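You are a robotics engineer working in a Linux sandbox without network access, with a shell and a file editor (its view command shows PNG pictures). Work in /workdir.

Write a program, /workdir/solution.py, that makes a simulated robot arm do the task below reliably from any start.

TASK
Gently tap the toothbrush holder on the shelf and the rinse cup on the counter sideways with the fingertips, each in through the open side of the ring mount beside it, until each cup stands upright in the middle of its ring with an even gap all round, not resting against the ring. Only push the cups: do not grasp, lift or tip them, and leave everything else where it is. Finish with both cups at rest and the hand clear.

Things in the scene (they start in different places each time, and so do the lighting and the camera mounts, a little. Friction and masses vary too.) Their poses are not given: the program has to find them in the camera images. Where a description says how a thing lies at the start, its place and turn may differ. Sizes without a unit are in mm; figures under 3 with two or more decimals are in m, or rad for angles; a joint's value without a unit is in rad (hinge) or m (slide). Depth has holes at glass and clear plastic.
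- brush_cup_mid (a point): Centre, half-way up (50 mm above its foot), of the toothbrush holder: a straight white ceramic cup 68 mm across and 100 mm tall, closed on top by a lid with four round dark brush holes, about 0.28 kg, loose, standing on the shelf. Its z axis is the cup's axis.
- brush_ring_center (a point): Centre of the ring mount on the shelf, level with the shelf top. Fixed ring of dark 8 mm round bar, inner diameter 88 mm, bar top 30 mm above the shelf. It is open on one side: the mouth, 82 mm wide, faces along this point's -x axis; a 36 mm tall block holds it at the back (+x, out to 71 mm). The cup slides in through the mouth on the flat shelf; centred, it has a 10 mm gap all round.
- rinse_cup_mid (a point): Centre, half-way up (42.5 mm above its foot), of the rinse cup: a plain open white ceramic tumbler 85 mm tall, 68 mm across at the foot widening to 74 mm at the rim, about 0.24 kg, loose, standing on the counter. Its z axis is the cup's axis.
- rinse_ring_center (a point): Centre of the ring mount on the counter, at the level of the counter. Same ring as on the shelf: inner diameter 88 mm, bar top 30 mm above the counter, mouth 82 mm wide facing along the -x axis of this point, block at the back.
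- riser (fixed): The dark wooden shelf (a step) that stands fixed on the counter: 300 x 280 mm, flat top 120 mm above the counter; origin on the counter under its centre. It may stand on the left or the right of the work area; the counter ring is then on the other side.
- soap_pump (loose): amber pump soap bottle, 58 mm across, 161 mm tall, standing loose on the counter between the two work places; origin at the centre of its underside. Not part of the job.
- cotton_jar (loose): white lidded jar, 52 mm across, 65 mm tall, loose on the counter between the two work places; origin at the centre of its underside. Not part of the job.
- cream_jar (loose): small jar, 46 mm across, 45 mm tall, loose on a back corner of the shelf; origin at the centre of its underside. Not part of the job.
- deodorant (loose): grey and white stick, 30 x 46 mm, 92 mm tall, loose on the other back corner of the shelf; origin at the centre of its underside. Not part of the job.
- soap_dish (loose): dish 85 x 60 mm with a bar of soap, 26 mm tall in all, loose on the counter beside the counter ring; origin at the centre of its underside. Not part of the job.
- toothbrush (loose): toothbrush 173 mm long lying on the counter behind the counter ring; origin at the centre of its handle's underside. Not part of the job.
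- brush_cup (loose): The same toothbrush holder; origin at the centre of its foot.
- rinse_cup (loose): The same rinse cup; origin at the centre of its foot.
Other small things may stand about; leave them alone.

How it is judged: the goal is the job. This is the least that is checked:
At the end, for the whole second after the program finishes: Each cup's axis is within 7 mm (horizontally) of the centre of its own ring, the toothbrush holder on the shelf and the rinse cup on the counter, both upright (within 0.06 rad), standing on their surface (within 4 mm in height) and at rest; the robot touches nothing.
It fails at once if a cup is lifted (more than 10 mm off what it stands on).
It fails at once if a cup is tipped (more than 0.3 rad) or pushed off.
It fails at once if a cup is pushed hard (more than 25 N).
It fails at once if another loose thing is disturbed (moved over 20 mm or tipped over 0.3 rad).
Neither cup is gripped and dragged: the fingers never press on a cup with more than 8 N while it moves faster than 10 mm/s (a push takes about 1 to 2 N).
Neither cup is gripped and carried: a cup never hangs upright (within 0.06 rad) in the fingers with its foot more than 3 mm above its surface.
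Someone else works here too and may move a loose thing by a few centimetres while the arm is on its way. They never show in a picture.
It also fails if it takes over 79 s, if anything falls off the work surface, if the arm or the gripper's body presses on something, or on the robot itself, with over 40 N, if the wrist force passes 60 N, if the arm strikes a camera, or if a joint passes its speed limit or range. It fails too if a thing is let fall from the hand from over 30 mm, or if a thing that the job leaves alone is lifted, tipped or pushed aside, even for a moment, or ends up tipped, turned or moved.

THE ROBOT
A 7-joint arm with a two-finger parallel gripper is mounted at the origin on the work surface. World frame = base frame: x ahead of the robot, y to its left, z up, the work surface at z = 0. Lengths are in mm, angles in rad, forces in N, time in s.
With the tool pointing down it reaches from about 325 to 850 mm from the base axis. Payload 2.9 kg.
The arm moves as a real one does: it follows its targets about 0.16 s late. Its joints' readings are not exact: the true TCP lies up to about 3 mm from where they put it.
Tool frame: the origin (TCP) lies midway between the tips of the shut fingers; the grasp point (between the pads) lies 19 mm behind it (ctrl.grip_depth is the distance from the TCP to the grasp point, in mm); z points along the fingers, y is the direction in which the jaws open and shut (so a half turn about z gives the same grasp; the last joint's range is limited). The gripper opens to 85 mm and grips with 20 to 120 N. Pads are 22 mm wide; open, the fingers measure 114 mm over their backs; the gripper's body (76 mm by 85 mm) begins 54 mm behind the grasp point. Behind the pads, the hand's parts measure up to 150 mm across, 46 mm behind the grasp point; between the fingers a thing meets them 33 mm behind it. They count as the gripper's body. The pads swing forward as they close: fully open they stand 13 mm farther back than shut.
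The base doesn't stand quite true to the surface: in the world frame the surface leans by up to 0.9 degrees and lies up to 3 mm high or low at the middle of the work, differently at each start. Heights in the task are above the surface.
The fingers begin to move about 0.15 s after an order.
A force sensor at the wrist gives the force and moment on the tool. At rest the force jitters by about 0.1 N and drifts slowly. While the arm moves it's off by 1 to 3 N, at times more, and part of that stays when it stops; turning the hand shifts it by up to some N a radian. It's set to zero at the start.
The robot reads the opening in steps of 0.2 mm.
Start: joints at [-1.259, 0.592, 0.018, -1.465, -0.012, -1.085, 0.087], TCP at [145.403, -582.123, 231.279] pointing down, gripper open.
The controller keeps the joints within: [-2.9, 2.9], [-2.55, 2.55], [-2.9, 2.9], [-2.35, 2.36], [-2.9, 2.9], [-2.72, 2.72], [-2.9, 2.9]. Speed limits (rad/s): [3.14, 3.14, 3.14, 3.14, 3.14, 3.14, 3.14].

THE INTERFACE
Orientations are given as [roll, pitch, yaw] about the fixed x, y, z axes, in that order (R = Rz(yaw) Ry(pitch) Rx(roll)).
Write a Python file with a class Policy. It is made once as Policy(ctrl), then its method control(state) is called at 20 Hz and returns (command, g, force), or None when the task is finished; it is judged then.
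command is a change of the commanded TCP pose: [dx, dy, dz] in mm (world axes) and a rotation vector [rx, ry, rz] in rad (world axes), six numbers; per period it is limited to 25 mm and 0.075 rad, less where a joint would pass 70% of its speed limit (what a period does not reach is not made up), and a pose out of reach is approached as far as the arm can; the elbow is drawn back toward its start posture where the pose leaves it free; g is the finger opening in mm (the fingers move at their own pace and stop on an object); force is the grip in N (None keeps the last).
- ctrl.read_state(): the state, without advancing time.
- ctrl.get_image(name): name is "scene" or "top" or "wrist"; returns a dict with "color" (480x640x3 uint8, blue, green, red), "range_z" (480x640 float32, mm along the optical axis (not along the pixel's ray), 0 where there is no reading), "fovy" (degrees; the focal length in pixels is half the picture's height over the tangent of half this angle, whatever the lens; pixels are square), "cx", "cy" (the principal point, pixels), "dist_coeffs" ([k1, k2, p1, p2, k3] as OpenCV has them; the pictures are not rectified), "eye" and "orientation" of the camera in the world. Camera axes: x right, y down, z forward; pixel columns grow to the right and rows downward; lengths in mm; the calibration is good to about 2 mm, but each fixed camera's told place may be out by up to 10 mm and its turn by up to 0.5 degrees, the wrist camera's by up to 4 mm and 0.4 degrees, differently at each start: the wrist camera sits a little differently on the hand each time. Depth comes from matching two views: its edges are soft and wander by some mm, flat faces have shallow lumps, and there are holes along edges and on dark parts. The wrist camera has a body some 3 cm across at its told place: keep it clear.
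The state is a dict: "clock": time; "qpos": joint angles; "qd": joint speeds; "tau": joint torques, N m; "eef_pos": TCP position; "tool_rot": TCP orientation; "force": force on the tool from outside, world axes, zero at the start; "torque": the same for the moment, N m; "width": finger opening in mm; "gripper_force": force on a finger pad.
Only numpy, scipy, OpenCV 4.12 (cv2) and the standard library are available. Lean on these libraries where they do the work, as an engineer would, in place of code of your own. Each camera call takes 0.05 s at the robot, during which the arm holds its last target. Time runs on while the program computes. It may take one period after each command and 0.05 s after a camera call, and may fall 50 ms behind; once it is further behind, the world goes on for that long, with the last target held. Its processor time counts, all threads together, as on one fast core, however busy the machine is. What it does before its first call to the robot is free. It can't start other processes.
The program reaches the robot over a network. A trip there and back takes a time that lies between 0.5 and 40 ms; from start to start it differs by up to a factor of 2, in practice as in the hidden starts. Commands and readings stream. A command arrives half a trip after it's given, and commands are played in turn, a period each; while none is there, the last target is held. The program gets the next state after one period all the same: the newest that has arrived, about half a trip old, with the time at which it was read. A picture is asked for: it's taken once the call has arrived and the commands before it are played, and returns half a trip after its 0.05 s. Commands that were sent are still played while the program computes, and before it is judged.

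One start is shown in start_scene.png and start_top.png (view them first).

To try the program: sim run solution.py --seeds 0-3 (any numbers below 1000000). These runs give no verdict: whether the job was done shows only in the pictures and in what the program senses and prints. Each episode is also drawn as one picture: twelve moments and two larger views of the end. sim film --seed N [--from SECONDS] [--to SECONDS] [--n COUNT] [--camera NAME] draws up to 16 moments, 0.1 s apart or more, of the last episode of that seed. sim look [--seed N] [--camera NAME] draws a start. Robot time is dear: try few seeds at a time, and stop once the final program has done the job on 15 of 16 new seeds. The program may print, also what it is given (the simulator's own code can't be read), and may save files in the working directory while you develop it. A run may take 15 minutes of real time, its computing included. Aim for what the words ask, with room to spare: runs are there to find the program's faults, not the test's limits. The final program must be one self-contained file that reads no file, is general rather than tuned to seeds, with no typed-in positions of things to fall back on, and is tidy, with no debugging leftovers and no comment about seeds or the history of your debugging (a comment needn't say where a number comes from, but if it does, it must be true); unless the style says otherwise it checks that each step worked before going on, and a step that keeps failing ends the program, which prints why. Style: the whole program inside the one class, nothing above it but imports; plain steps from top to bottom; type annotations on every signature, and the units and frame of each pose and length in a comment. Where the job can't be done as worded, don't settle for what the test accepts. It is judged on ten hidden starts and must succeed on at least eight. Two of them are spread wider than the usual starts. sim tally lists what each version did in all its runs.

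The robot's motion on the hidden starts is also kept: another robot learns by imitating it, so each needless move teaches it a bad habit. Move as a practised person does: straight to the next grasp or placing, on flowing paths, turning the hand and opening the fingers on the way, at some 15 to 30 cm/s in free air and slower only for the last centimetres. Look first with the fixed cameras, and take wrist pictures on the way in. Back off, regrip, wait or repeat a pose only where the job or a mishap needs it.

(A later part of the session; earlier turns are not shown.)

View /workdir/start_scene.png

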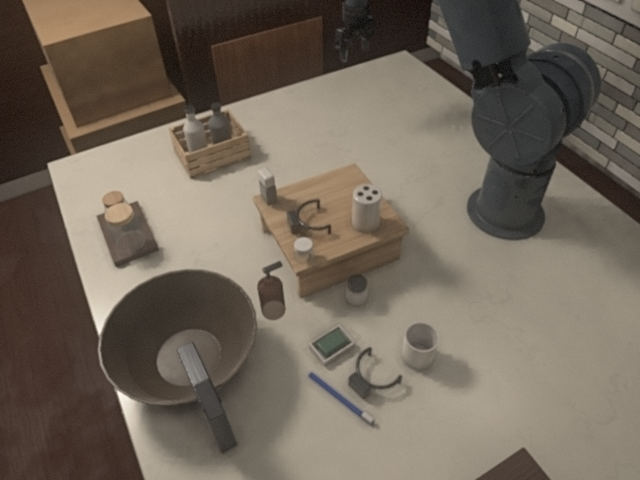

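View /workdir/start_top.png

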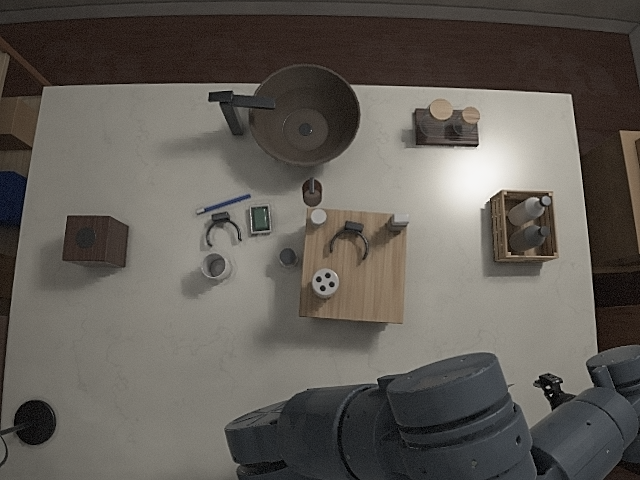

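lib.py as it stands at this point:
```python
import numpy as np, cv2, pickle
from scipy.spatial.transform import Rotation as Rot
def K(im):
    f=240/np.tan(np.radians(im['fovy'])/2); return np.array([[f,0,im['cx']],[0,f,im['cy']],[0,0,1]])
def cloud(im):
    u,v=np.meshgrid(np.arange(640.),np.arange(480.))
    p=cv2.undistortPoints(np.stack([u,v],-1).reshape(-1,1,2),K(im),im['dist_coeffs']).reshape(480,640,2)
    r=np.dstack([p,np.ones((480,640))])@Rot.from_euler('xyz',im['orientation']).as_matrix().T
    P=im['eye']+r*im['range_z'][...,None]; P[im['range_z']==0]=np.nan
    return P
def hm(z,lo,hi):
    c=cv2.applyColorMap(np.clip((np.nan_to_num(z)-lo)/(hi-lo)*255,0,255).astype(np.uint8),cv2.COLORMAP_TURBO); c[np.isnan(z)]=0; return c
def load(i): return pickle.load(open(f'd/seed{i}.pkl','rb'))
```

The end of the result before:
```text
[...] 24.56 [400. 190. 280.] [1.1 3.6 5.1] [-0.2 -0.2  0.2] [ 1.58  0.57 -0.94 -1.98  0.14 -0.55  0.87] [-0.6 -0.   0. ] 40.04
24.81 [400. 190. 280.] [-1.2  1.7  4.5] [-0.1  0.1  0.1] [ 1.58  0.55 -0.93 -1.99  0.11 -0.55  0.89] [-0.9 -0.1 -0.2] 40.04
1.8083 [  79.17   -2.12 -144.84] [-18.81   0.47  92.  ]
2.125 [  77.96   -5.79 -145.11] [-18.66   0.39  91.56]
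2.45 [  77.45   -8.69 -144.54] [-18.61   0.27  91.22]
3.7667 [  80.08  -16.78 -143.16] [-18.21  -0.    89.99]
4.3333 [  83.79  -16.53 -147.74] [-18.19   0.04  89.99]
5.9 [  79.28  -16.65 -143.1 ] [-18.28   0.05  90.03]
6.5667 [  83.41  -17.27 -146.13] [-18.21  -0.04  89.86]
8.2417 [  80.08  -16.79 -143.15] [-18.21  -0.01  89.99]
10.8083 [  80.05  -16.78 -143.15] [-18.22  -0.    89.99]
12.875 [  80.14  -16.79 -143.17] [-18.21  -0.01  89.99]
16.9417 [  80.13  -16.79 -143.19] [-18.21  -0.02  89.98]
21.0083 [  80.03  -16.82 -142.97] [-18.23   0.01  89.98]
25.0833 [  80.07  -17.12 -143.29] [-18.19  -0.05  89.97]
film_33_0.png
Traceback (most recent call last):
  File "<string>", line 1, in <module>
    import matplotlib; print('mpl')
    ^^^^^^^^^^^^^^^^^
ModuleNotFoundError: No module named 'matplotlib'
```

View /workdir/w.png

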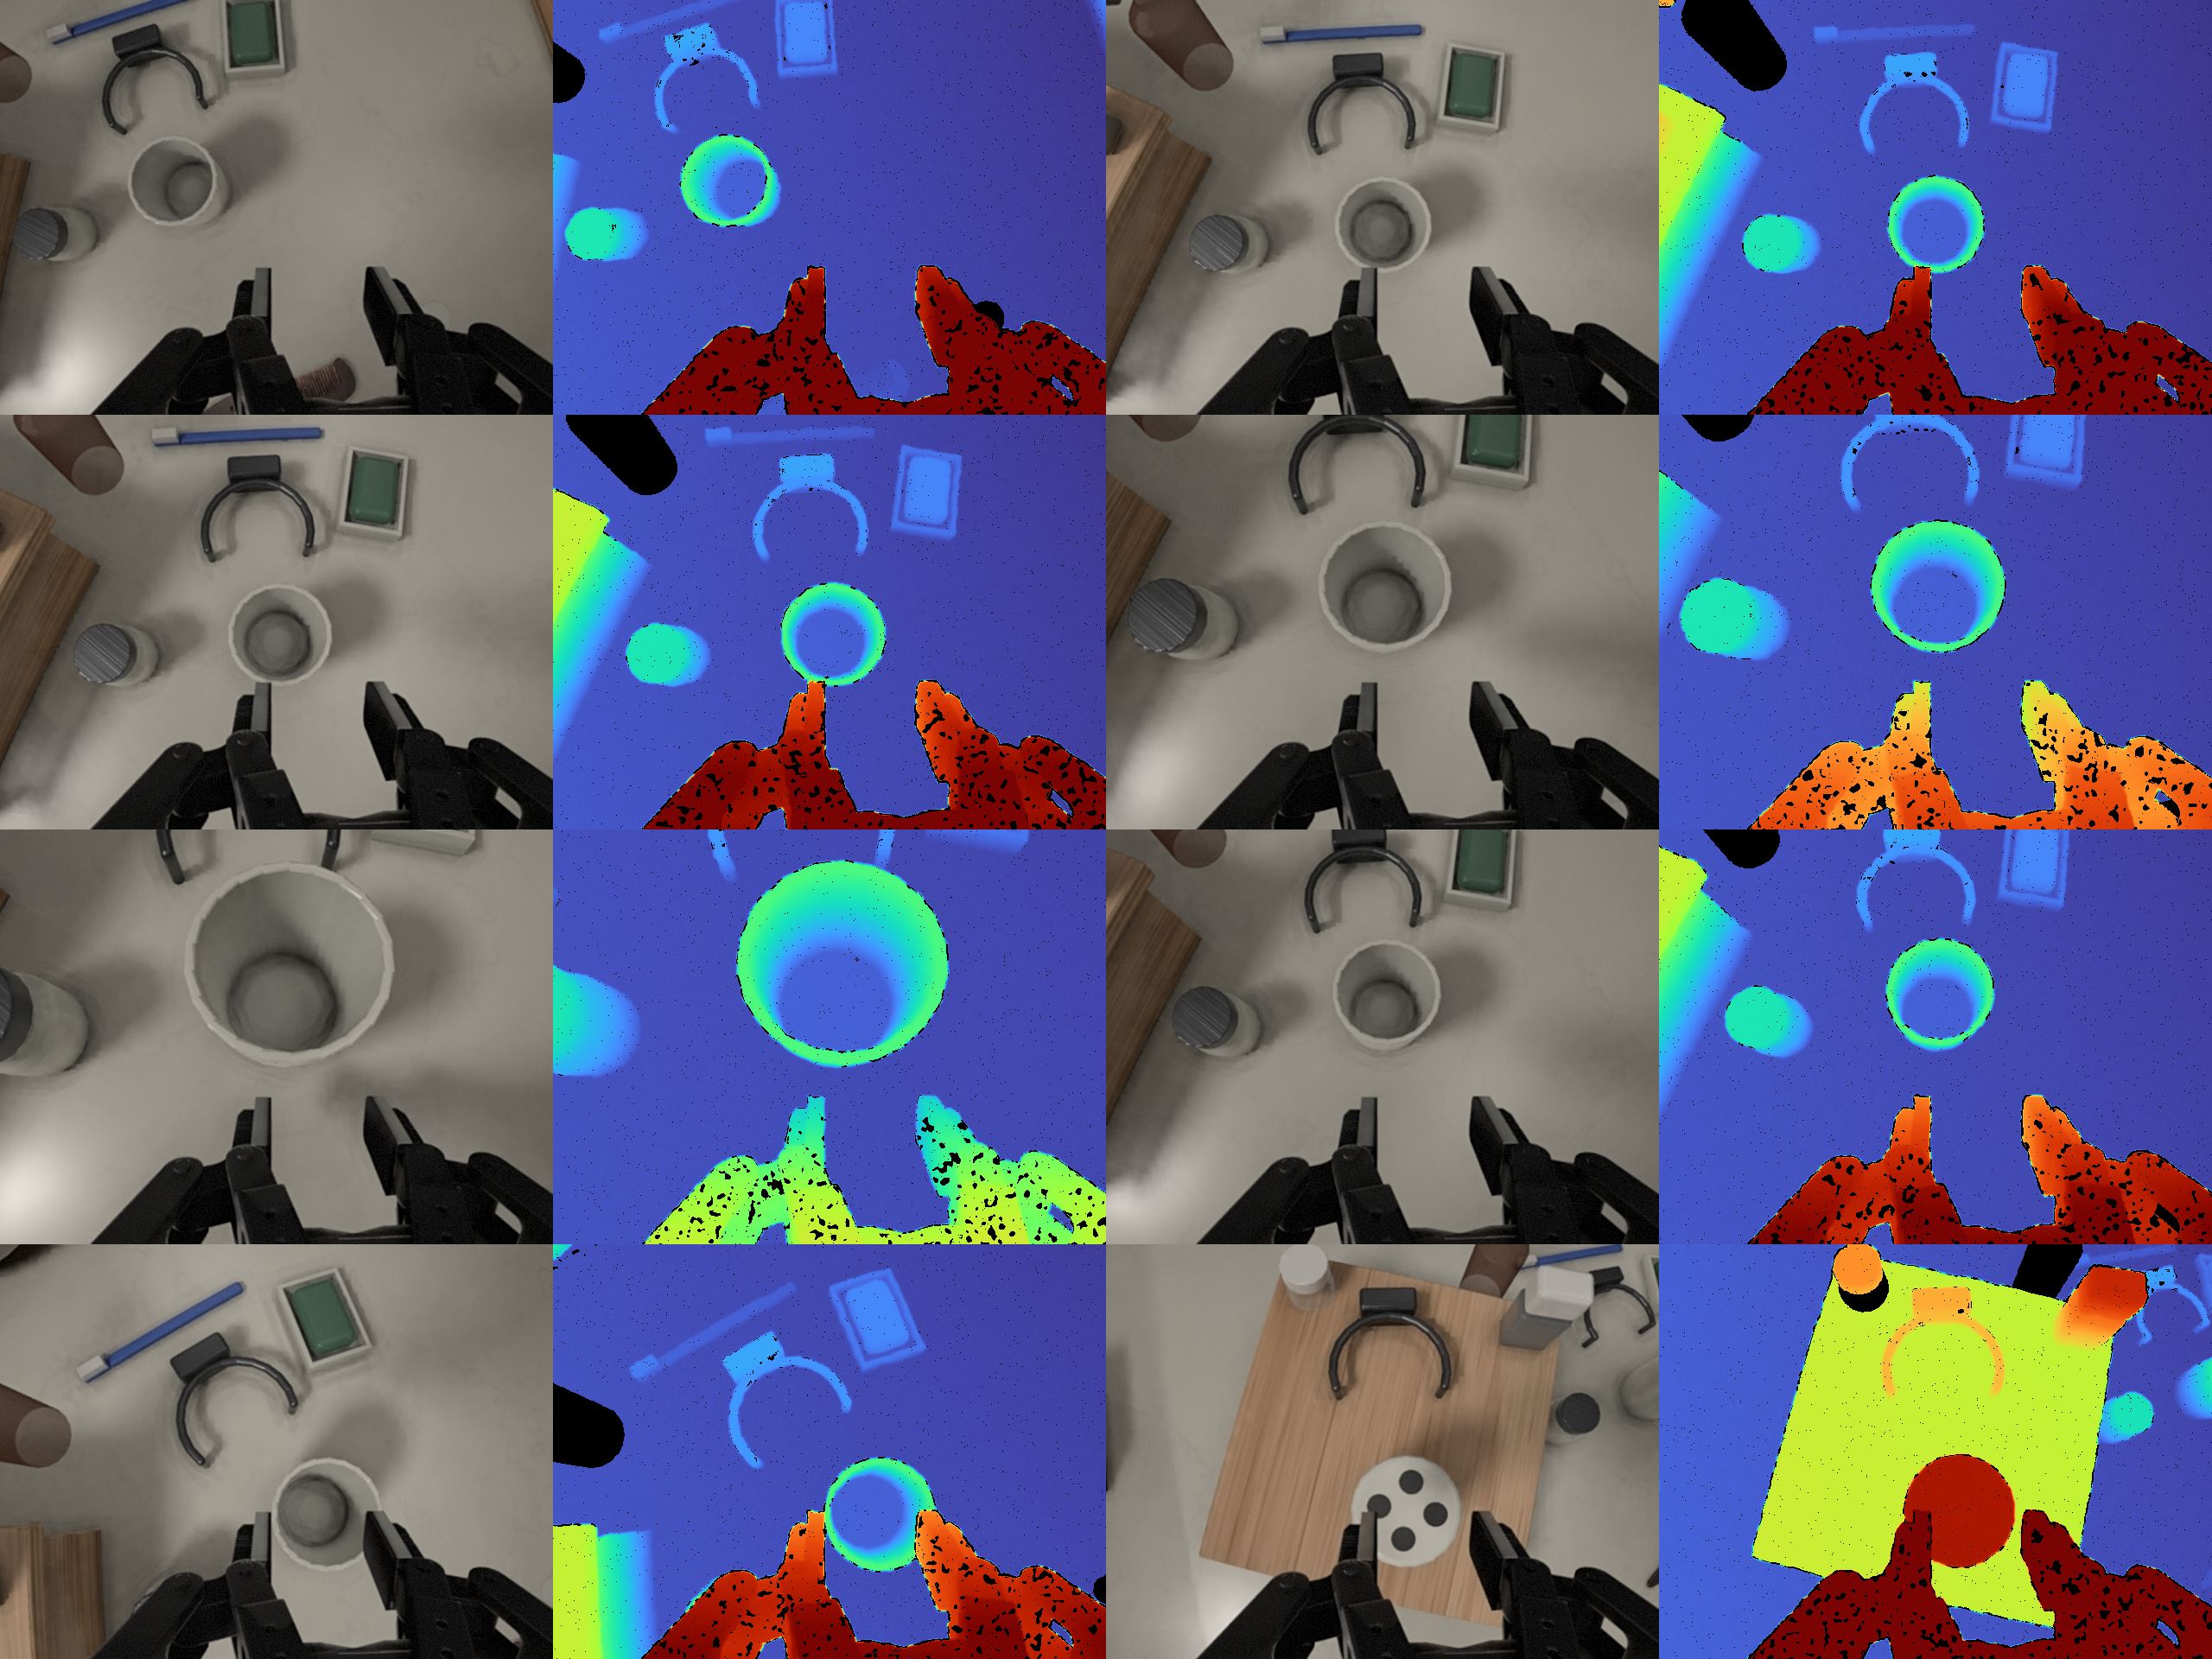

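```bash
cd /workdir; cat > kin.py <<'E'
from lib import *
from scipy.optimize import least_squares
import itertools
np.set_printoptions(precision=3,suppress=True,linewidth=220)
def rz(a): c,s=np.cos(a),np.sin(a); return np.array([[c,-s,0],[s,c,0],[0,0,1]])
def ry(a): c,s=np.cos(a),np.sin(a); return np.array([[c,0,s],[0,1,0],[-s,0,c]])
def fk(q,L,jac=False):
    R=np.eye(3); p=np.zeros(3); A=[]; O=[]
    offs=[[0,0,L[0]],[0,0,0],[L[4],0,L[1]],[L[5],0,0],[L[6],0,L[2]],[L[7],0,0],[0,0,L[3]]]
    for i,sg in enumerate((1,1,1,-1,1,-1,1)):
        A.append(sg*R[:,1 if i%2 else 2]); O.append(p)
        R=R@(ry if i%2 else rz)(sg*q[i]); p=p+R@offs[i]
    R=R@rz(L[8])
    if jac: A=np.array(A); return p,R,np.vstack([np.cross(A,p-np.array(O)).T/1000,A.T])
    return p,R
if __name__=='__main__':
    log,ims=pickle.load(open('d/mv.pkl','rb'))
    S=[l[2] for l in log[::8]]
    def res(L):
        o=[]
        for s in S:
            p,R=fk(s['qpos'],L); o+=[p-s['eef_pos'],300*(Rot.from_matrix(R)*Rot.from_euler('xyz',s['tool_rot']).inv()).as_rotvec()]
        return np.ravel(o)
    r=least_squares(res,[340,400,400,300,0,0,0,0,3]); print(r.x,r.fun.std()); np.save('L.npy',r.x); L=r.x
    for z,t in ((20,0),(20,.25),(140,.35),(140,.45)):
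        for rad in (350,390,450,550,650,720):
            f=lambda x:np.r_[(fk([0,x[0],0,x[1],0,x[2],0],L)[0]-[rad,0,z])[[0,2]],300*(x[0]-x[1]-x[2]-np.pi+t)]
            print(z,t,rad,least_squares(f,[.6,-2,-.5]).x)
    for q,R,st in log[54:76]+log[238:275]: print('%.2f'%st['clock'],(st['eef_pos']-q).round(1),st['qd'],st['tau'].round(1))
    im,st=ims[9]; P=cloud(im).reshape(-1,3); P=P[np.isfinite(P[:,0])]
    P=Rot.from_euler('xyz',st['tool_rot']).inv().apply(P-st['eef_pos']); P=P[P[:,2]<10]
    for z in range(5,-90,-5):
        m=(P[:,2]<z)&(P[:,2]>z-5)
        if m.sum()>20 and (P[m,1]>0).any() and (P[m,1]<0).any(): print(z,m.sum(),np.percentile(P[m,0],[50,90,98]),np.percentile(P[m&(P[:,1]>0),1],[2,98]),np.percentile(P[m&(P[:,1]<0),1],[98,2]))
E
python3 kin.py; python3 -c "
from lib import *
cv2.imwrite('a.png',np.vstack([np.hstack([load(i+j)['wrist']['color'][280:] for j in (0,1)]) for i in range(0,8,2)]))"
```

View /workdir/pics/film_33_0.png

View /workdir/a.png

```text
[472.444 383.364 414.051 364.899 -58.037   8.897  26.616 -33.522   3.142] 23.387305450819962
20 0 350 [ 0.762 -2.066 -0.313]
20 0 390 [ 0.797 -1.959 -0.386]
20 0 450 [ 0.859 -1.791 -0.491]
20 0 550 [ 0.988 -1.486 -0.668]
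20 0 650 [ 1.149 -1.133 -0.859]
20 0 720 [ 1.294 -0.83  -1.017]
20 0.25 350 [ 0.802 -2.273  0.183]
20 0.25 390 [ 0.806 -2.176  0.09 ]
20 0.25 450 [ 0.835 -2.022 -0.034]
20 0.25 550 [ 0.923 -1.747 -0.222]
20 0.25 650 [ 1.046 -1.439 -0.407]
20 0.25 720 [ 1.153 -1.194 -0.544]
140 0.35 350 [ 0.257 -2.424 -0.111]
140 0.35 390 [ 0.334 -2.32  -0.138]
140 0.35 450 [ 0.438 -2.161 -0.192]
140 0.35 550 [ 0.602 -1.884 -0.305]
140 0.35 650 [ 0.769 -1.585 -0.438]
140 0.35 720 [ 0.894 -1.352 -0.545]
140 0.45 350 [ 0.296 -2.505  0.109]
140 0.45 390 [ 0.36  -2.402  0.07 ]
140 0.45 450 [ 0.45  -2.245  0.004]
140 0.45 550 [ 0.598 -1.974 -0.119]
140 0.45 650 [ 0.752 -1.684 -0.256]
140 0.45 720 [ 0.868 -1.461 -0.362]
2.90 [-3.3  2.4 -1.3] [ 0.109  0.043 -0.153 -0.001  0.067  0.002 -0.081] [ 23.   -2.2 -17.6  30.8   5.    7.   -0.8]
2.95 [-4.6  2.3 -2.1] [ 0.104  0.035 -0.151  0.007  0.065 -0.005 -0.075] [ 23.7  -1.  -15.8  38.5   5.    6.   -0.9]
3.00 [-5.1  1.9 -2.3] [ 0.1    0.034 -0.138  0.057  0.059  0.006 -0.07 ] [ 23.9   0.1 -15.2  38.8   4.9   4.7  -0.8]
3.05 [-4.   0.9 -1.6] [ 0.099  0.028 -0.125  0.085  0.055  0.    -0.068] [ 24.1   0.6 -15.7  35.7   5.    3.2  -0.8]
3.10 [-2.7  0.  -0.8] [ 0.092  0.03  -0.123  0.078  0.053 -0.001 -0.065] [ 23.8   1.3 -16.4  33.5   5.    1.4  -0.8]
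3.15 [-1.6 -0.7 -0.1] [ 0.093  0.028 -0.118  0.065  0.055  0.002 -0.062] [ 23.8   1.4 -16.6  33.1   5.   -0.6  -0.8]
3.20 [-1.  -1.3  0.3] [ 0.09   0.028 -0.116  0.052  0.055  0.001 -0.061] [ 23.7   1.2 -16.5  33.4   5.   -2.9  -0.8]
3.25 [-0.5 -1.8  0.6] [ 0.088  0.027 -0.113  0.044  0.052  0.    -0.058] [ 23.7   1.  -16.4  34.    5.   -5.3  -0.8]
3.30 [-0.2 -2.2  0.7] [ 0.085  0.029 -0.109  0.043  0.048 -0.003 -0.059] [ 23.7   0.8 -16.4  34.2   5.   -7.9  -0.8]
3.35 [-0.3 -2.   0.7] [ 0.085  0.026 -0.108  0.042  0.051 -0.073 -0.056] [ 23.8   0.6 -16.3  34.    5.   -6.6  -0.8]
3.40 [-0.8 -1.3  0.5] [ 0.081  0.024 -0.102  0.038  0.052 -0.059 -0.057] [ 23.6   0.5 -16.5  34.2   5.   -5.7  -0.8]
3.45 [-0.9 -1.1  0.4] [ 0.08   0.028 -0.101  0.041  0.051 -0.034 -0.054] [ 23.6   0.3 -16.6  34.4   5.   -5.8  -0.8]
3.50 [-0.9 -1.   0.4] [ 0.078  0.025 -0.098  0.039  0.049 -0.027 -0.054] [ 23.6   0.2 -16.6  34.3   5.   -6.1  -0.8]
3.55 [-1.  -0.9  0.4] [ 0.078  0.025 -0.095  0.039  0.045 -0.03  -0.053] [ 23.6   0.2 -16.5  34.2   5.   -6.1  -0.8]
3.60 [-1.  -0.8  0.4] [ 0.075  0.024 -0.094  0.036  0.05  -0.029 -0.052] [ 23.5   0.1 -16.6  34.2   5.   -6.1  -0.8]
3.65 [-1.1 -0.7  0.4] [ 0.071  0.024 -0.094  0.035  0.047 -0.026 -0.049] [ 23.5   0.  -16.6  34.2   5.   -6.1  -0.8]
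3.70 [-1.  -0.6  1. ] [ 0.068  0.023 -0.089  0.032  0.046 -0.022 -0.051] [ 23.5  -0.1 -16.6  34.2   5.   -6.1  -0.8]
3.82 [-0.6 -0.5  2.6] [ 0.051  0.017 -0.061  0.025  0.032 -0.019 -0.032] [ 20.   -2.8 -14.3  33.3   4.8  -6.   -0.8]
3.87 [ 0.  -0.5  5.2] [ 0.036  0.017 -0.042  0.016  0.031 -0.008 -0.044] [ 21.9   0.5 -15.8  33.5   5.3  -5.9  -0.8]
3.92 [ 0.9 -0.4  8.5] [ 0.028  0.02  -0.04   0.008  0.064 -0.002 -0.088] [ 20.6   7.1 -16.   32.8   5.9  -5.2  -0.8]
3.97 [ 1.8 -0.1 12.1] [ 0.006  0.038 -0.028 -0.003  0.119 -0.001 -0.145] [ 17.8  13.8 -14.9  30.3   6.2  -2.7  -0.9]
4.02 [ 2.6  0.7 15.6] [-0.005  0.072 -0.012  0.001  0.173  0.004 -0.214] [  1.8  17.9 -13.2  23.1   6.4   2.3  -0.9]
12.51 [ 1.6 -0.1  5.2] [-0.066 -0.043  0.091 -0.047 -0.059  0.055  0.047] [-23.8 -95.4   6.1  -0.1  -5.9   7.    0.8]
12.56 [1.  0.  4.9] [-0.06  -0.04   0.087 -0.04  -0.059  0.049  0.045] [-23.9 -95.5   6.1  -0.   -5.9   7.    0.8]
12.61 [0.7 0.  4.8] [-0.059 -0.04   0.083 -0.032 -0.055  0.048  0.044] [-23.9 -95.6   6.2  -0.3  -5.9   7.    0.8]
12.66 [0.5 0.  4.7] [-0.056 -0.037  0.082 -0.026 -0.056  0.047  0.044] [-24.  -95.6   6.2  -0.7  -6.    7.    0.8]
12.71 [0.4 0.  4.6] [-0.054 -0.035  0.079 -0.027 -0.055  0.043  0.045] [-24.  -95.6   6.2  -0.8  -5.9   7.    0.8]
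12.76 [0.2 0.  4.5] [-0.051 -0.036  0.079 -0.027 -0.052  0.044  0.043] [-24.1 -95.4   6.3  -0.8  -5.9   7.    0.9]
12.81 [0.  0.  4.5] [-0.049 -0.035  0.077 -0.027 -0.051  0.039  0.044] [-24.1 -95.4   6.3  -0.8  -5.9   7.    0.8]
12.93 [-0.4  0.1  4.4] [-0.033 -0.026  0.055 -0.015 -0.036  0.028  0.027] [-21.6 -91.1   4.3  -0.1  -5.6   6.7   0.8]
12.97 [-0.9  0.1  4.5] [-0.027 -0.019  0.041 -0.014 -0.026  0.017  0.026] [-24.1 -92.7   6.3  -0.5  -6.    6.9   0.8]
13.03 [-1.5  0.1  4.5] [-0.035 -0.019  0.051 -0.01  -0.039  0.023  0.032] [-25.3 -94.6   7.6  -0.5  -6.2   7.    0.8]
13.07 [-2.3  0.1  4.4] [-0.04  -0.016  0.064 -0.008 -0.05   0.02   0.029] [-25.2 -95.1   7.8  -0.1  -6.1   6.9   0.8]
13.12 [-3.1  0.1  4.3] [-0.045 -0.016  0.073 -0.003 -0.058  0.017  0.031] [-25.2 -94.4   7.5   0.3  -6.1   6.9   0.8]
13.18 [-3.9  0.2  4.3] [-0.051 -0.014  0.08   0.003 -0.066  0.012  0.026] [-25.  -93.5   7.3   1.9  -6.1   6.8   0.8]
13.22 [-4.9  0.5  4.1] [-0.056 -0.014  0.083 -0.002 -0.073  0.002  0.026] [-25.  -92.6   7.2   5.2  -6.1   6.8   0.8]
13.28 [-6.1  0.8  3.8] [-0.059 -0.009  0.088  0.004 -0.08  -0.     0.022] [-25.  -92.1   7.3  10.2  -6.1   6.6   0.8]
13.32 [-7.5  1.2  3.4] [-0.061 -0.002  0.09   0.    -0.087  0.001  0.02 ] [-25.1 -92.    7.4  17.1  -6.2   6.    0.8]
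13.38 [-9.2  1.6  2.9] [-0.064  0.002  0.098  0.001 -0.095  0.002  0.016] [-25.1 -91.7   7.5  26.   -6.2   5.    0.8]
13.43 [-10.9   2.    2.3] [-0.066  0.001  0.097  0.001 -0.101 -0.002  0.013] [-25.  -88.5   7.5  35.6  -6.2   3.5   0.8]
13.47 [-12.2   1.9   2.1] [-0.072  0.001  0.101  0.064 -0.106  0.001  0.011] [-25.2 -84.    7.8  37.3  -6.2   1.4   0.8]
13.53 [-11.8   0.7   2.7] [-0.072 -0.003  0.112  0.1   -0.113 -0.001  0.009] [-25.1 -78.    7.8  34.7  -6.2  -1.1   0.8]
13.57 [-11.   -0.6   3.5] [-0.078  0.002  0.115  0.104 -0.119 -0.     0.005] [-25.2 -70.3   7.8  32.3  -6.3  -4.3   0.8]
13.62 [-10.4  -2.    4.3] [-0.077 -0.001  0.119  0.102 -0.124 -0.001  0.005] [-25.2 -60.8   7.7  31.7  -6.3  -8.2   0.8]
13.68 [-10.1  -2.6   5.1] [-0.081 -0.001  0.124  0.096 -0.134 -0.092  0.004] [-25.1 -49.2   8.   31.8  -6.2  -8.4   0.8]
13.72 [-10.1  -1.8   5.7] [-0.081  0.002  0.129  0.091 -0.137 -0.111  0.002] [-25.1 -35.5   8.1  32.5  -6.3  -6.9   0.8]
13.78 [-10.1  -1.2   6.3] [-0.087 -0.001  0.13   0.1   -0.144 -0.083  0.002] [-25.6 -19.5   7.8  33.2  -6.3  -6.7   0.8]
13.82 [-10.1  -1.1   6.9] [-0.087  0.     0.135  0.101 -0.148 -0.072  0.001] [-25.4  -1.8   8.   33.4  -6.3  -7.1   0.8]
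13.88 [-10.1  -1.1   7.5] [-0.088  0.022  0.136  0.109 -0.156 -0.078  0.002] [-25.8   1.2   8.5  33.3  -6.3  -7.2   0.8]
13.93 [-10.3  -1.    7.4] [-0.094  0.051  0.147  0.108 -0.156 -0.079  0.003] [-25.9  -1.    8.6  33.1  -6.3  -7.1   0.8]
13.97 [-10.8  -0.7   6.8] [-0.093  0.063  0.147  0.113 -0.163 -0.082 -0.002] [-25.5  -7.2   8.3  33.4  -6.3  -7.1   0.8]
14.03 [-11.3  -0.5   6.2] [-0.098  0.062  0.153  0.117 -0.168 -0.079  0.001] [-25.5 -12.1   8.1  33.6  -6.3  -7.1   0.8]
14.07 [-11.8  -0.3   5.5] [-0.103  0.064  0.156  0.118 -0.173 -0.082  0.001] [-25.3 -15.    8.   33.7  -6.3  -7.1   0.8]
14.12 [-12.2  -0.1   4.9] [-0.102  0.056  0.154  0.12  -0.175 -0.084  0.002] [-25.1 -16.5   7.8  33.9  -6.3  -7.1   0.8]
14.18 [-12.5  -0.    4.6] [-0.098  0.053  0.156  0.128 -0.175 -0.086  0.001] [-25.  -16.4   7.8  33.9  -6.3  -7.2   0.8]
14.22 [-12.7   0.    4.4] [-0.096  0.049  0.155  0.13  -0.179 -0.09   0.   ] [-25.  -15.9   7.9  34.   -6.3  -7.2   0.7]
14.28 [-12.8   0.1   4.3] [-0.096  0.049  0.156  0.135 -0.18  -0.09   0.   ] [-25.  -15.4   7.9  34.1  -6.2  -7.2   0.6]
14.32 [-12.9   0.1   4.2] [-0.095  0.046  0.155  0.137 -0.179 -0.093 -0.001] [-25.  -15.    7.9  34.1  -6.3  -7.2   0.4]
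14.38 [-13.    0.1   4.2] [-0.095  0.049  0.153  0.14  -0.18  -0.098 -0.001] [-25.  -15.    7.9  34.2  -6.3  -7.2   0.3]
5 47 [-5.006  3.92   4.409] [23.23  50.552] [-19.139 -38.445]
0 90 [0.27  6.112 7.278] [21.868 55.696] [-18.623 -42.101]
-5 329 [2.404 8.775 9.1  ] [21.407 50.028] [-18.559 -51.257]
-10 596 [5.142 9.132 9.445] [21.429 38.978] [-18.511 -37.126]
-15 767 [5.165 9.088 9.441] [21.458 49.023] [-18.742 -39.164]
-20 829 [4.984 9.238 9.629] [21.547 50.94 ] [-18.707 -58.421]
-25 907 [5.031 9.324 9.782] [21.66  40.297] [-18.654 -50.575]
-30 1027 [5.23  9.233 9.585] [21.653 45.334] [-18.847 -52.681]
-35 977 [6.682 9.269 9.633] [21.766 48.868] [-18.337 -57.281]
-40 1174 [ 4.41   9.591 10.372] [21.81  53.032] [-17.713 -60.111]
-45 1717 [ 9.181 11.251 11.804] [23.416 53.495] [-18.891 -49.718]
-50 2756 [ 9.673 10.797 11.646] [22.452 53.026] [-19.073 -51.322]
-55 6061 [ 4.789 10.369 11.014] [21.641 55.443] [-18.632 -49.717]
-60 4290 [ 7.613 10.469 11.171] [19.605 56.891] [-17.49  -52.014]
-65 3246 [ 9.859 14.659 15.313] [18.03  57.704] [-13.277 -54.529]
-70 4239 [10.354 15.441 15.916] [ 9.855 56.439] [ -8.11  -55.485]
-75 5819 [ 9.853 15.376 15.875] [ 1.151 52.706] [ -1.069 -56.693]
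-80 3410 [14.863 15.683 16.072] [ 4.032 51.343] [ -5.674 -56.967]
-85 642 [15.305 15.969 16.433] [14.051 25.927] [ -9.848 -22.063]
```

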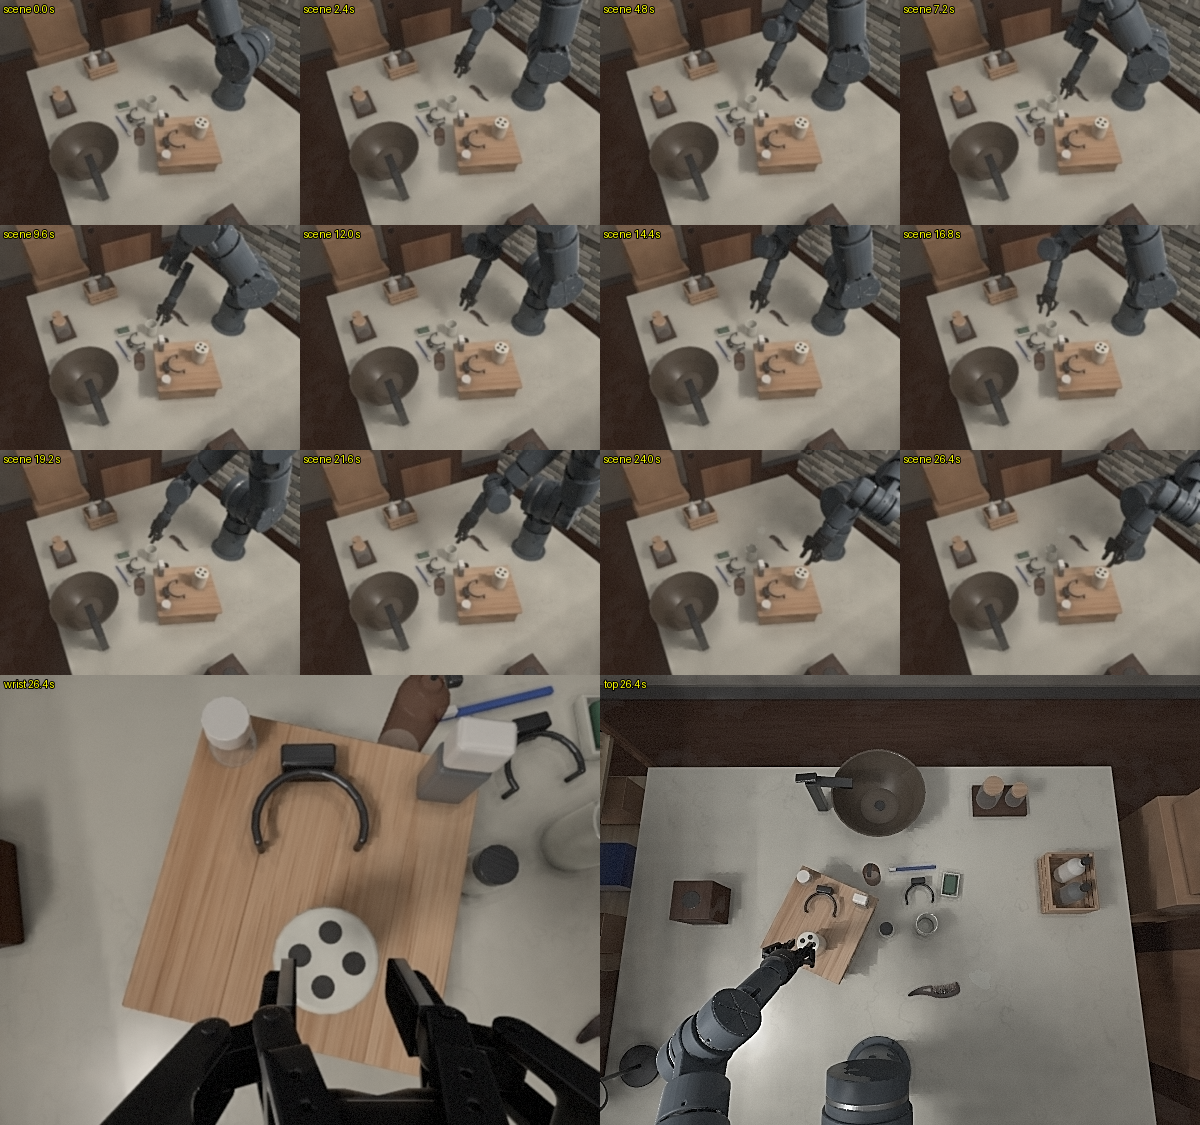

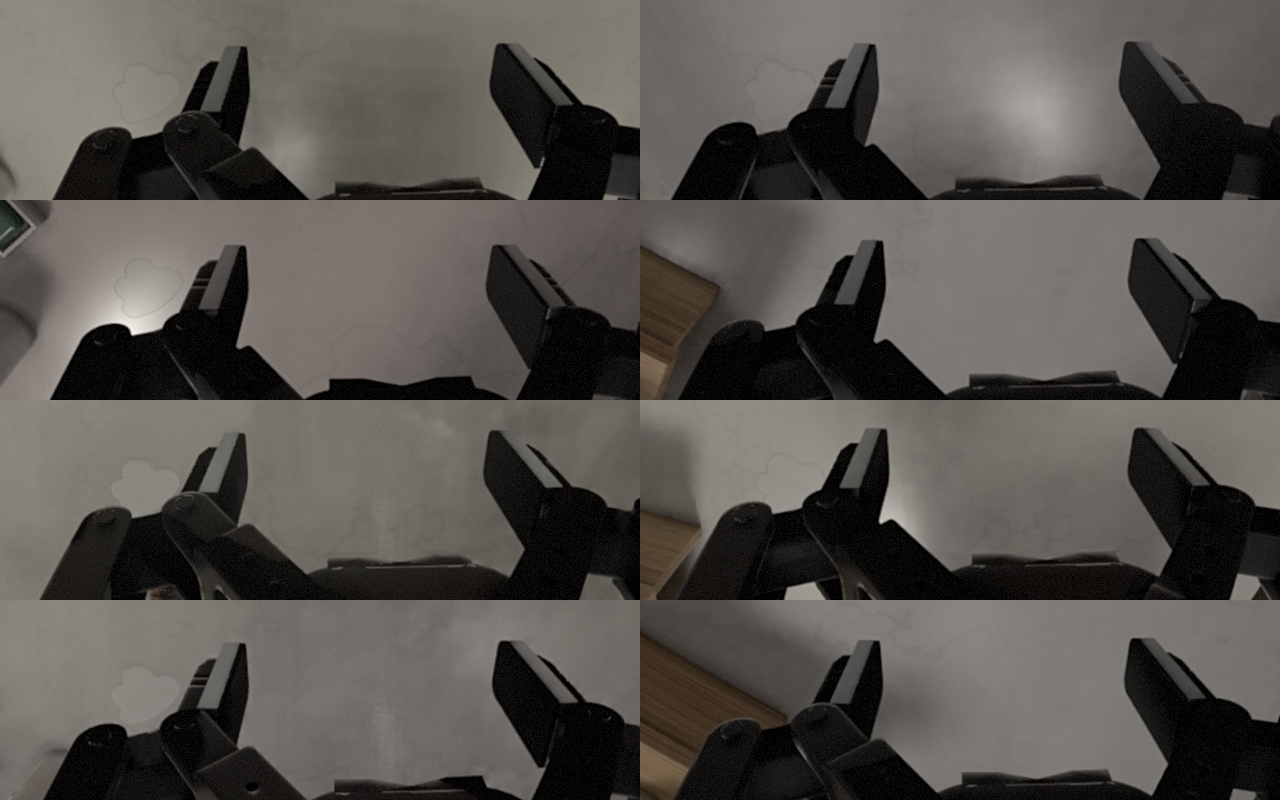

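```bash
cd /workdir; cat > kin.py <<'E'
from lib import *
from scipy.optimize import least_squares
import itertools
np.set_printoptions(precision=3,suppress=True,linewidth=220)
def rz(a): c,s=np.cos(a),np.sin(a); return np.array([[c,-s,0],[s,c,0],[0,0,1]])
def ry(a): c,s=np.cos(a),np.sin(a); return np.array([[c,0,s],[0,1,0],[-s,0,c]])
def frames(q,sg):
    R=np.eye(3); o=[]
    for i in range(7): R=R@(ry if i%2 else rz)(sg[i]*q[i]); o.append(R)
    return o
if __name__=='__main__':
    log,ims=pickle.load(open('d/mv.pkl','rb'))
    S=[l[2] for l in log[::8]]; b=[]
    for sg in itertools.product((1,-1),repeat=7):
        D=np.array([frames(s['qpos'],sg)[-1].T@Rot.from_euler('xyz',s['tool_rot']).as_matrix() for s in S]); b.append((D.std(0).sum(),sg,D.mean(0)))
    e,sg,D=min(b,key=lambda x:x[0]); print(e,sg,D)
    A=np.vstack([np.hstack(frames(s['qpos'],sg)) for s in S]); y=np.ravel([s['eef_pos'] for s in S])
    x=np.linalg.lstsq(A,y,rcond=1e-6)[0]; print(x.reshape(7,3),(A@x-y).std())
    for z,t in ((22,0),(22,.25),(22,.3),(145,.3)):
        for rad in (350,390,450,550,650,720):
            f=lambda v:np.r_[(np.hstack(frames([0,v[0],0,v[1],0,v[2],0],sg))@x-[rad,0,z])[[0,2]],300*(v[0]-v[1]-v[2]-np.pi+t)]
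            print(z,t,rad,least_squares(f,[.6,-2,-.5]).x)
E
python3 kin.py
cat > an2.py <<'E'
from lib import *
from scipy.optimize import least_squares
np.set_printoptions(precision=2,suppress=True,linewidth=200)
log,ims=pickle.load(open('d/mv.pkl','rb'))
for k,(im,st) in enumerate(ims[:12]):
    P=cloud(im).reshape(-1,3); P=P[np.isfinite(P[:,0])]; P=P[np.hypot(*(P[:,:2]-[530,-150]).T)<160]
    Q=P[::7]; A=np.c_[Q[:,:2]-[530,-150],np.ones(len(Q))]; c=np.zeros(3)
    for tol in (20,10,5,3): m=abs(Q[:,2]-A@c)<tol; c=np.linalg.lstsq(A[m],Q[m,2],rcond=None)[0]
    h=P[:,2]-(P[:,:2]-[530,-150])@c[:2]-c[2]; out=[]
    for c0,r,lo,hi in (([586,-142],48,20,33),([482,-162],35,76,92)):
        x=np.r_[c0,r]
        for tol in (20,10,6,6):
            d=P[:,:2]-x[:2]; m=(h>lo)&(h<hi)&(abs(np.hypot(*d.T)-r)<tol)
            if r==48: m&=abs(d[:,1])>26
            if m.sum()<10: break
            x=least_squares(lambda x:np.hypot(*(P[m,:2]-x[:2]).T)-x[2],x).x
        out+=[x,np.percentile(h[m],[50,90]) if m.any() else 0,m.sum()]
    print(k,st['eef_pos'].round(),c*[1e3,1e3,1],*out)
    if k in(3,8):
        rr=np.hypot(*(P[:,:2]-x[:2]).T)
        for z in range(10,90,10): m=(abs(h-z)<3)&(rr<42); print('   ',z,m.sum(),np.percentile(rr[m],[10,50,90]))
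E
python3 an2.py
```

```text
1.7361994031100855e-15 (1, 1, 1, -1, 1, -1, 1) [[-1.  0.  0.]
 [-0. -1.  0.]
 [ 0.  0.  1.]]
[[ -0.     63.295 371.25 ]
 [  0.     63.295 237.76 ]
 [ -0.    -49.665 237.76 ]
 [ -0.    -49.665 186.825]
 [  0.    -37.01  186.825]
 [ -0.    -37.01  179.545]
 [  0.      0.    179.545]] 1.865134683997772e-13
22 0 350 [ 0.651 -2.324 -0.166]
22 0 390 [ 0.674 -2.215 -0.253]
22 0 450 [ 0.72  -2.048 -0.374]
22 0 550 [ 0.821 -1.749 -0.571]
22 0 650 [ 0.952 -1.41  -0.779]
22 0 720 [ 1.07  -1.126 -0.946]
22 0.25 350 [ 0.677 -2.563  0.349]
22 0.25 390 [ 0.671 -2.456  0.236]
22 0.25 450 [ 0.687 -2.294  0.09 ]
22 0.25 550 [ 0.754 -2.016 -0.122]
22 0.25 650 [ 0.854 -1.714 -0.324]
22 0.25 720 [ 0.942 -1.479 -0.47 ]
22 0.3 350 [ 0.706 -2.609  0.474]
22 0.3 390 [ 0.689 -2.502  0.35 ]
22 0.3 450 [ 0.695 -2.341  0.194]
22 0.3 550 [ 0.75  -2.065 -0.026]
22 0.3 650 [ 0.843 -1.769 -0.23 ]
22 0.3 720 [ 0.927 -1.539 -0.375]
145 0.3 350 [ 0.223 -2.538 -0.08 ]
145 0.3 390 [ 0.277 -2.44  -0.124]
145 0.3 450 [ 0.357 -2.289 -0.195]
145 0.3 550 [ 0.492 -2.022 -0.328]
145 0.3 650 [ 0.634 -1.73  -0.478]
145 0.3 720 [ 0.744 -1.501 -0.597]
0 [ 359. -293.  214.] [-0.7  19.58  2.26] [ 572.79 -144.75   47.78] [28.64 30.22] 1124 [ 472.72 -165.32   34.42] [82.99 85.24] 2340
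1 [ 396. -243.  210.] [-2.59 19.38  1.34] [ 572.22 -145.22   47.82] [28.81 30.37] 1208 [ 472.08 -165.78   34.46] [83.49 85.45] 2147
2 [ 424. -204.  207.] [-3.79 19.11  0.7 ] [ 572.16 -145.59   47.71] [28.86 30.38] 1224 [ 472.07 -165.38   34.19] [83.72 85.51] 1960
3 [ 439. -181.  200.] [-4.99 18.15  0.33] [ 571.96 -145.92   47.6 ] [28.93 30.46] 1384 [ 472.26 -165.51   34.1 ] [83.64 85.51] 2020
    10 3847 [ 9.65 21.76 29.14]
    20 247 [29.6  30.39 31.65]
    30 243 [30.1  30.64 32.01]
    40 289 [30.58 31.2  32.54]
    50 308 [31.05 31.65 32.66]
    60 357 [31.47 32.08 33.06]
    70 437 [31.97 32.55 37.18]
    80 745 [32.52 33.15 36.47]
4 [ 436. -179.  175.] [-5.15 17.9   0.37] [ 572.12 -146.21   47.69] [29.   30.38] 1513 [ 472.23 -165.75   34.14] [83.82 85.59] 2479
5 [ 417. -181.  120.] [-5.49 17.56  0.47] [ 571.13 -146.99   47.78] [28.97 30.31] 2130 [ 472.08 -166.68   34.17] [84.17 85.59] 4566
6 [ 414. -179.   94.] [-5.67 17.61  0.47] [ 570.8  -147.2    47.52] [28.93 30.34] 2178 [ 472.1  -166.88   34.19] [84.24 85.68] 5889
7 [ 390. -180.   44.] [-5.78 13.89  0.6 ] [ 586 -142   48] 0 0 [ 471.69 -168.47   34.05] [84.26 85.65] 8808
8 [ 420. -180.   44.] [-5.38 13.36  0.87] [ 574.33 -148.82   48.24] [28.4  30.09] 1091 [ 472.52 -168.38   34.1 ] [84.29 85.65] 12912
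    10 11589 [ 9.61 21.4  29.49]
    20 1146 [29.72 31.03 31.61]
    30 1275 [30.16 31.33 31.92]
    40 1574 [30.76 31.62 32.26]
    50 1897 [31.28 32.05 32.81]
    60 2205 [31.69 32.34 32.97]
    70 2831 [32.11 32.78 33.44]
    80 4099 [32.51 33.2  35.92]
9 [ 400. -180.  164.] [-4.38 15.34  0.79] [ 572.29 -147.67   47.6 ] [28.95 30.37] 1649 [ 472.41 -167.14   34.29] [83.95 85.55] 2879
10 [ 520. -180.  164.] [-7.34 14.93  0.72] [ 573.83 -147.51   47.6 ] [29.01 30.38] 1829 [ 474.48 -167.     34.18] [84.19 85.7 ] 1615
11 [ 480. -150.  164.] [-1.05 14.99  1.09] [ 571.84 -145.89   47.7 ] [29.02 30.45] 1953 [ 472.43 -165.22   33.98] [84.11 85.68] 2554
```

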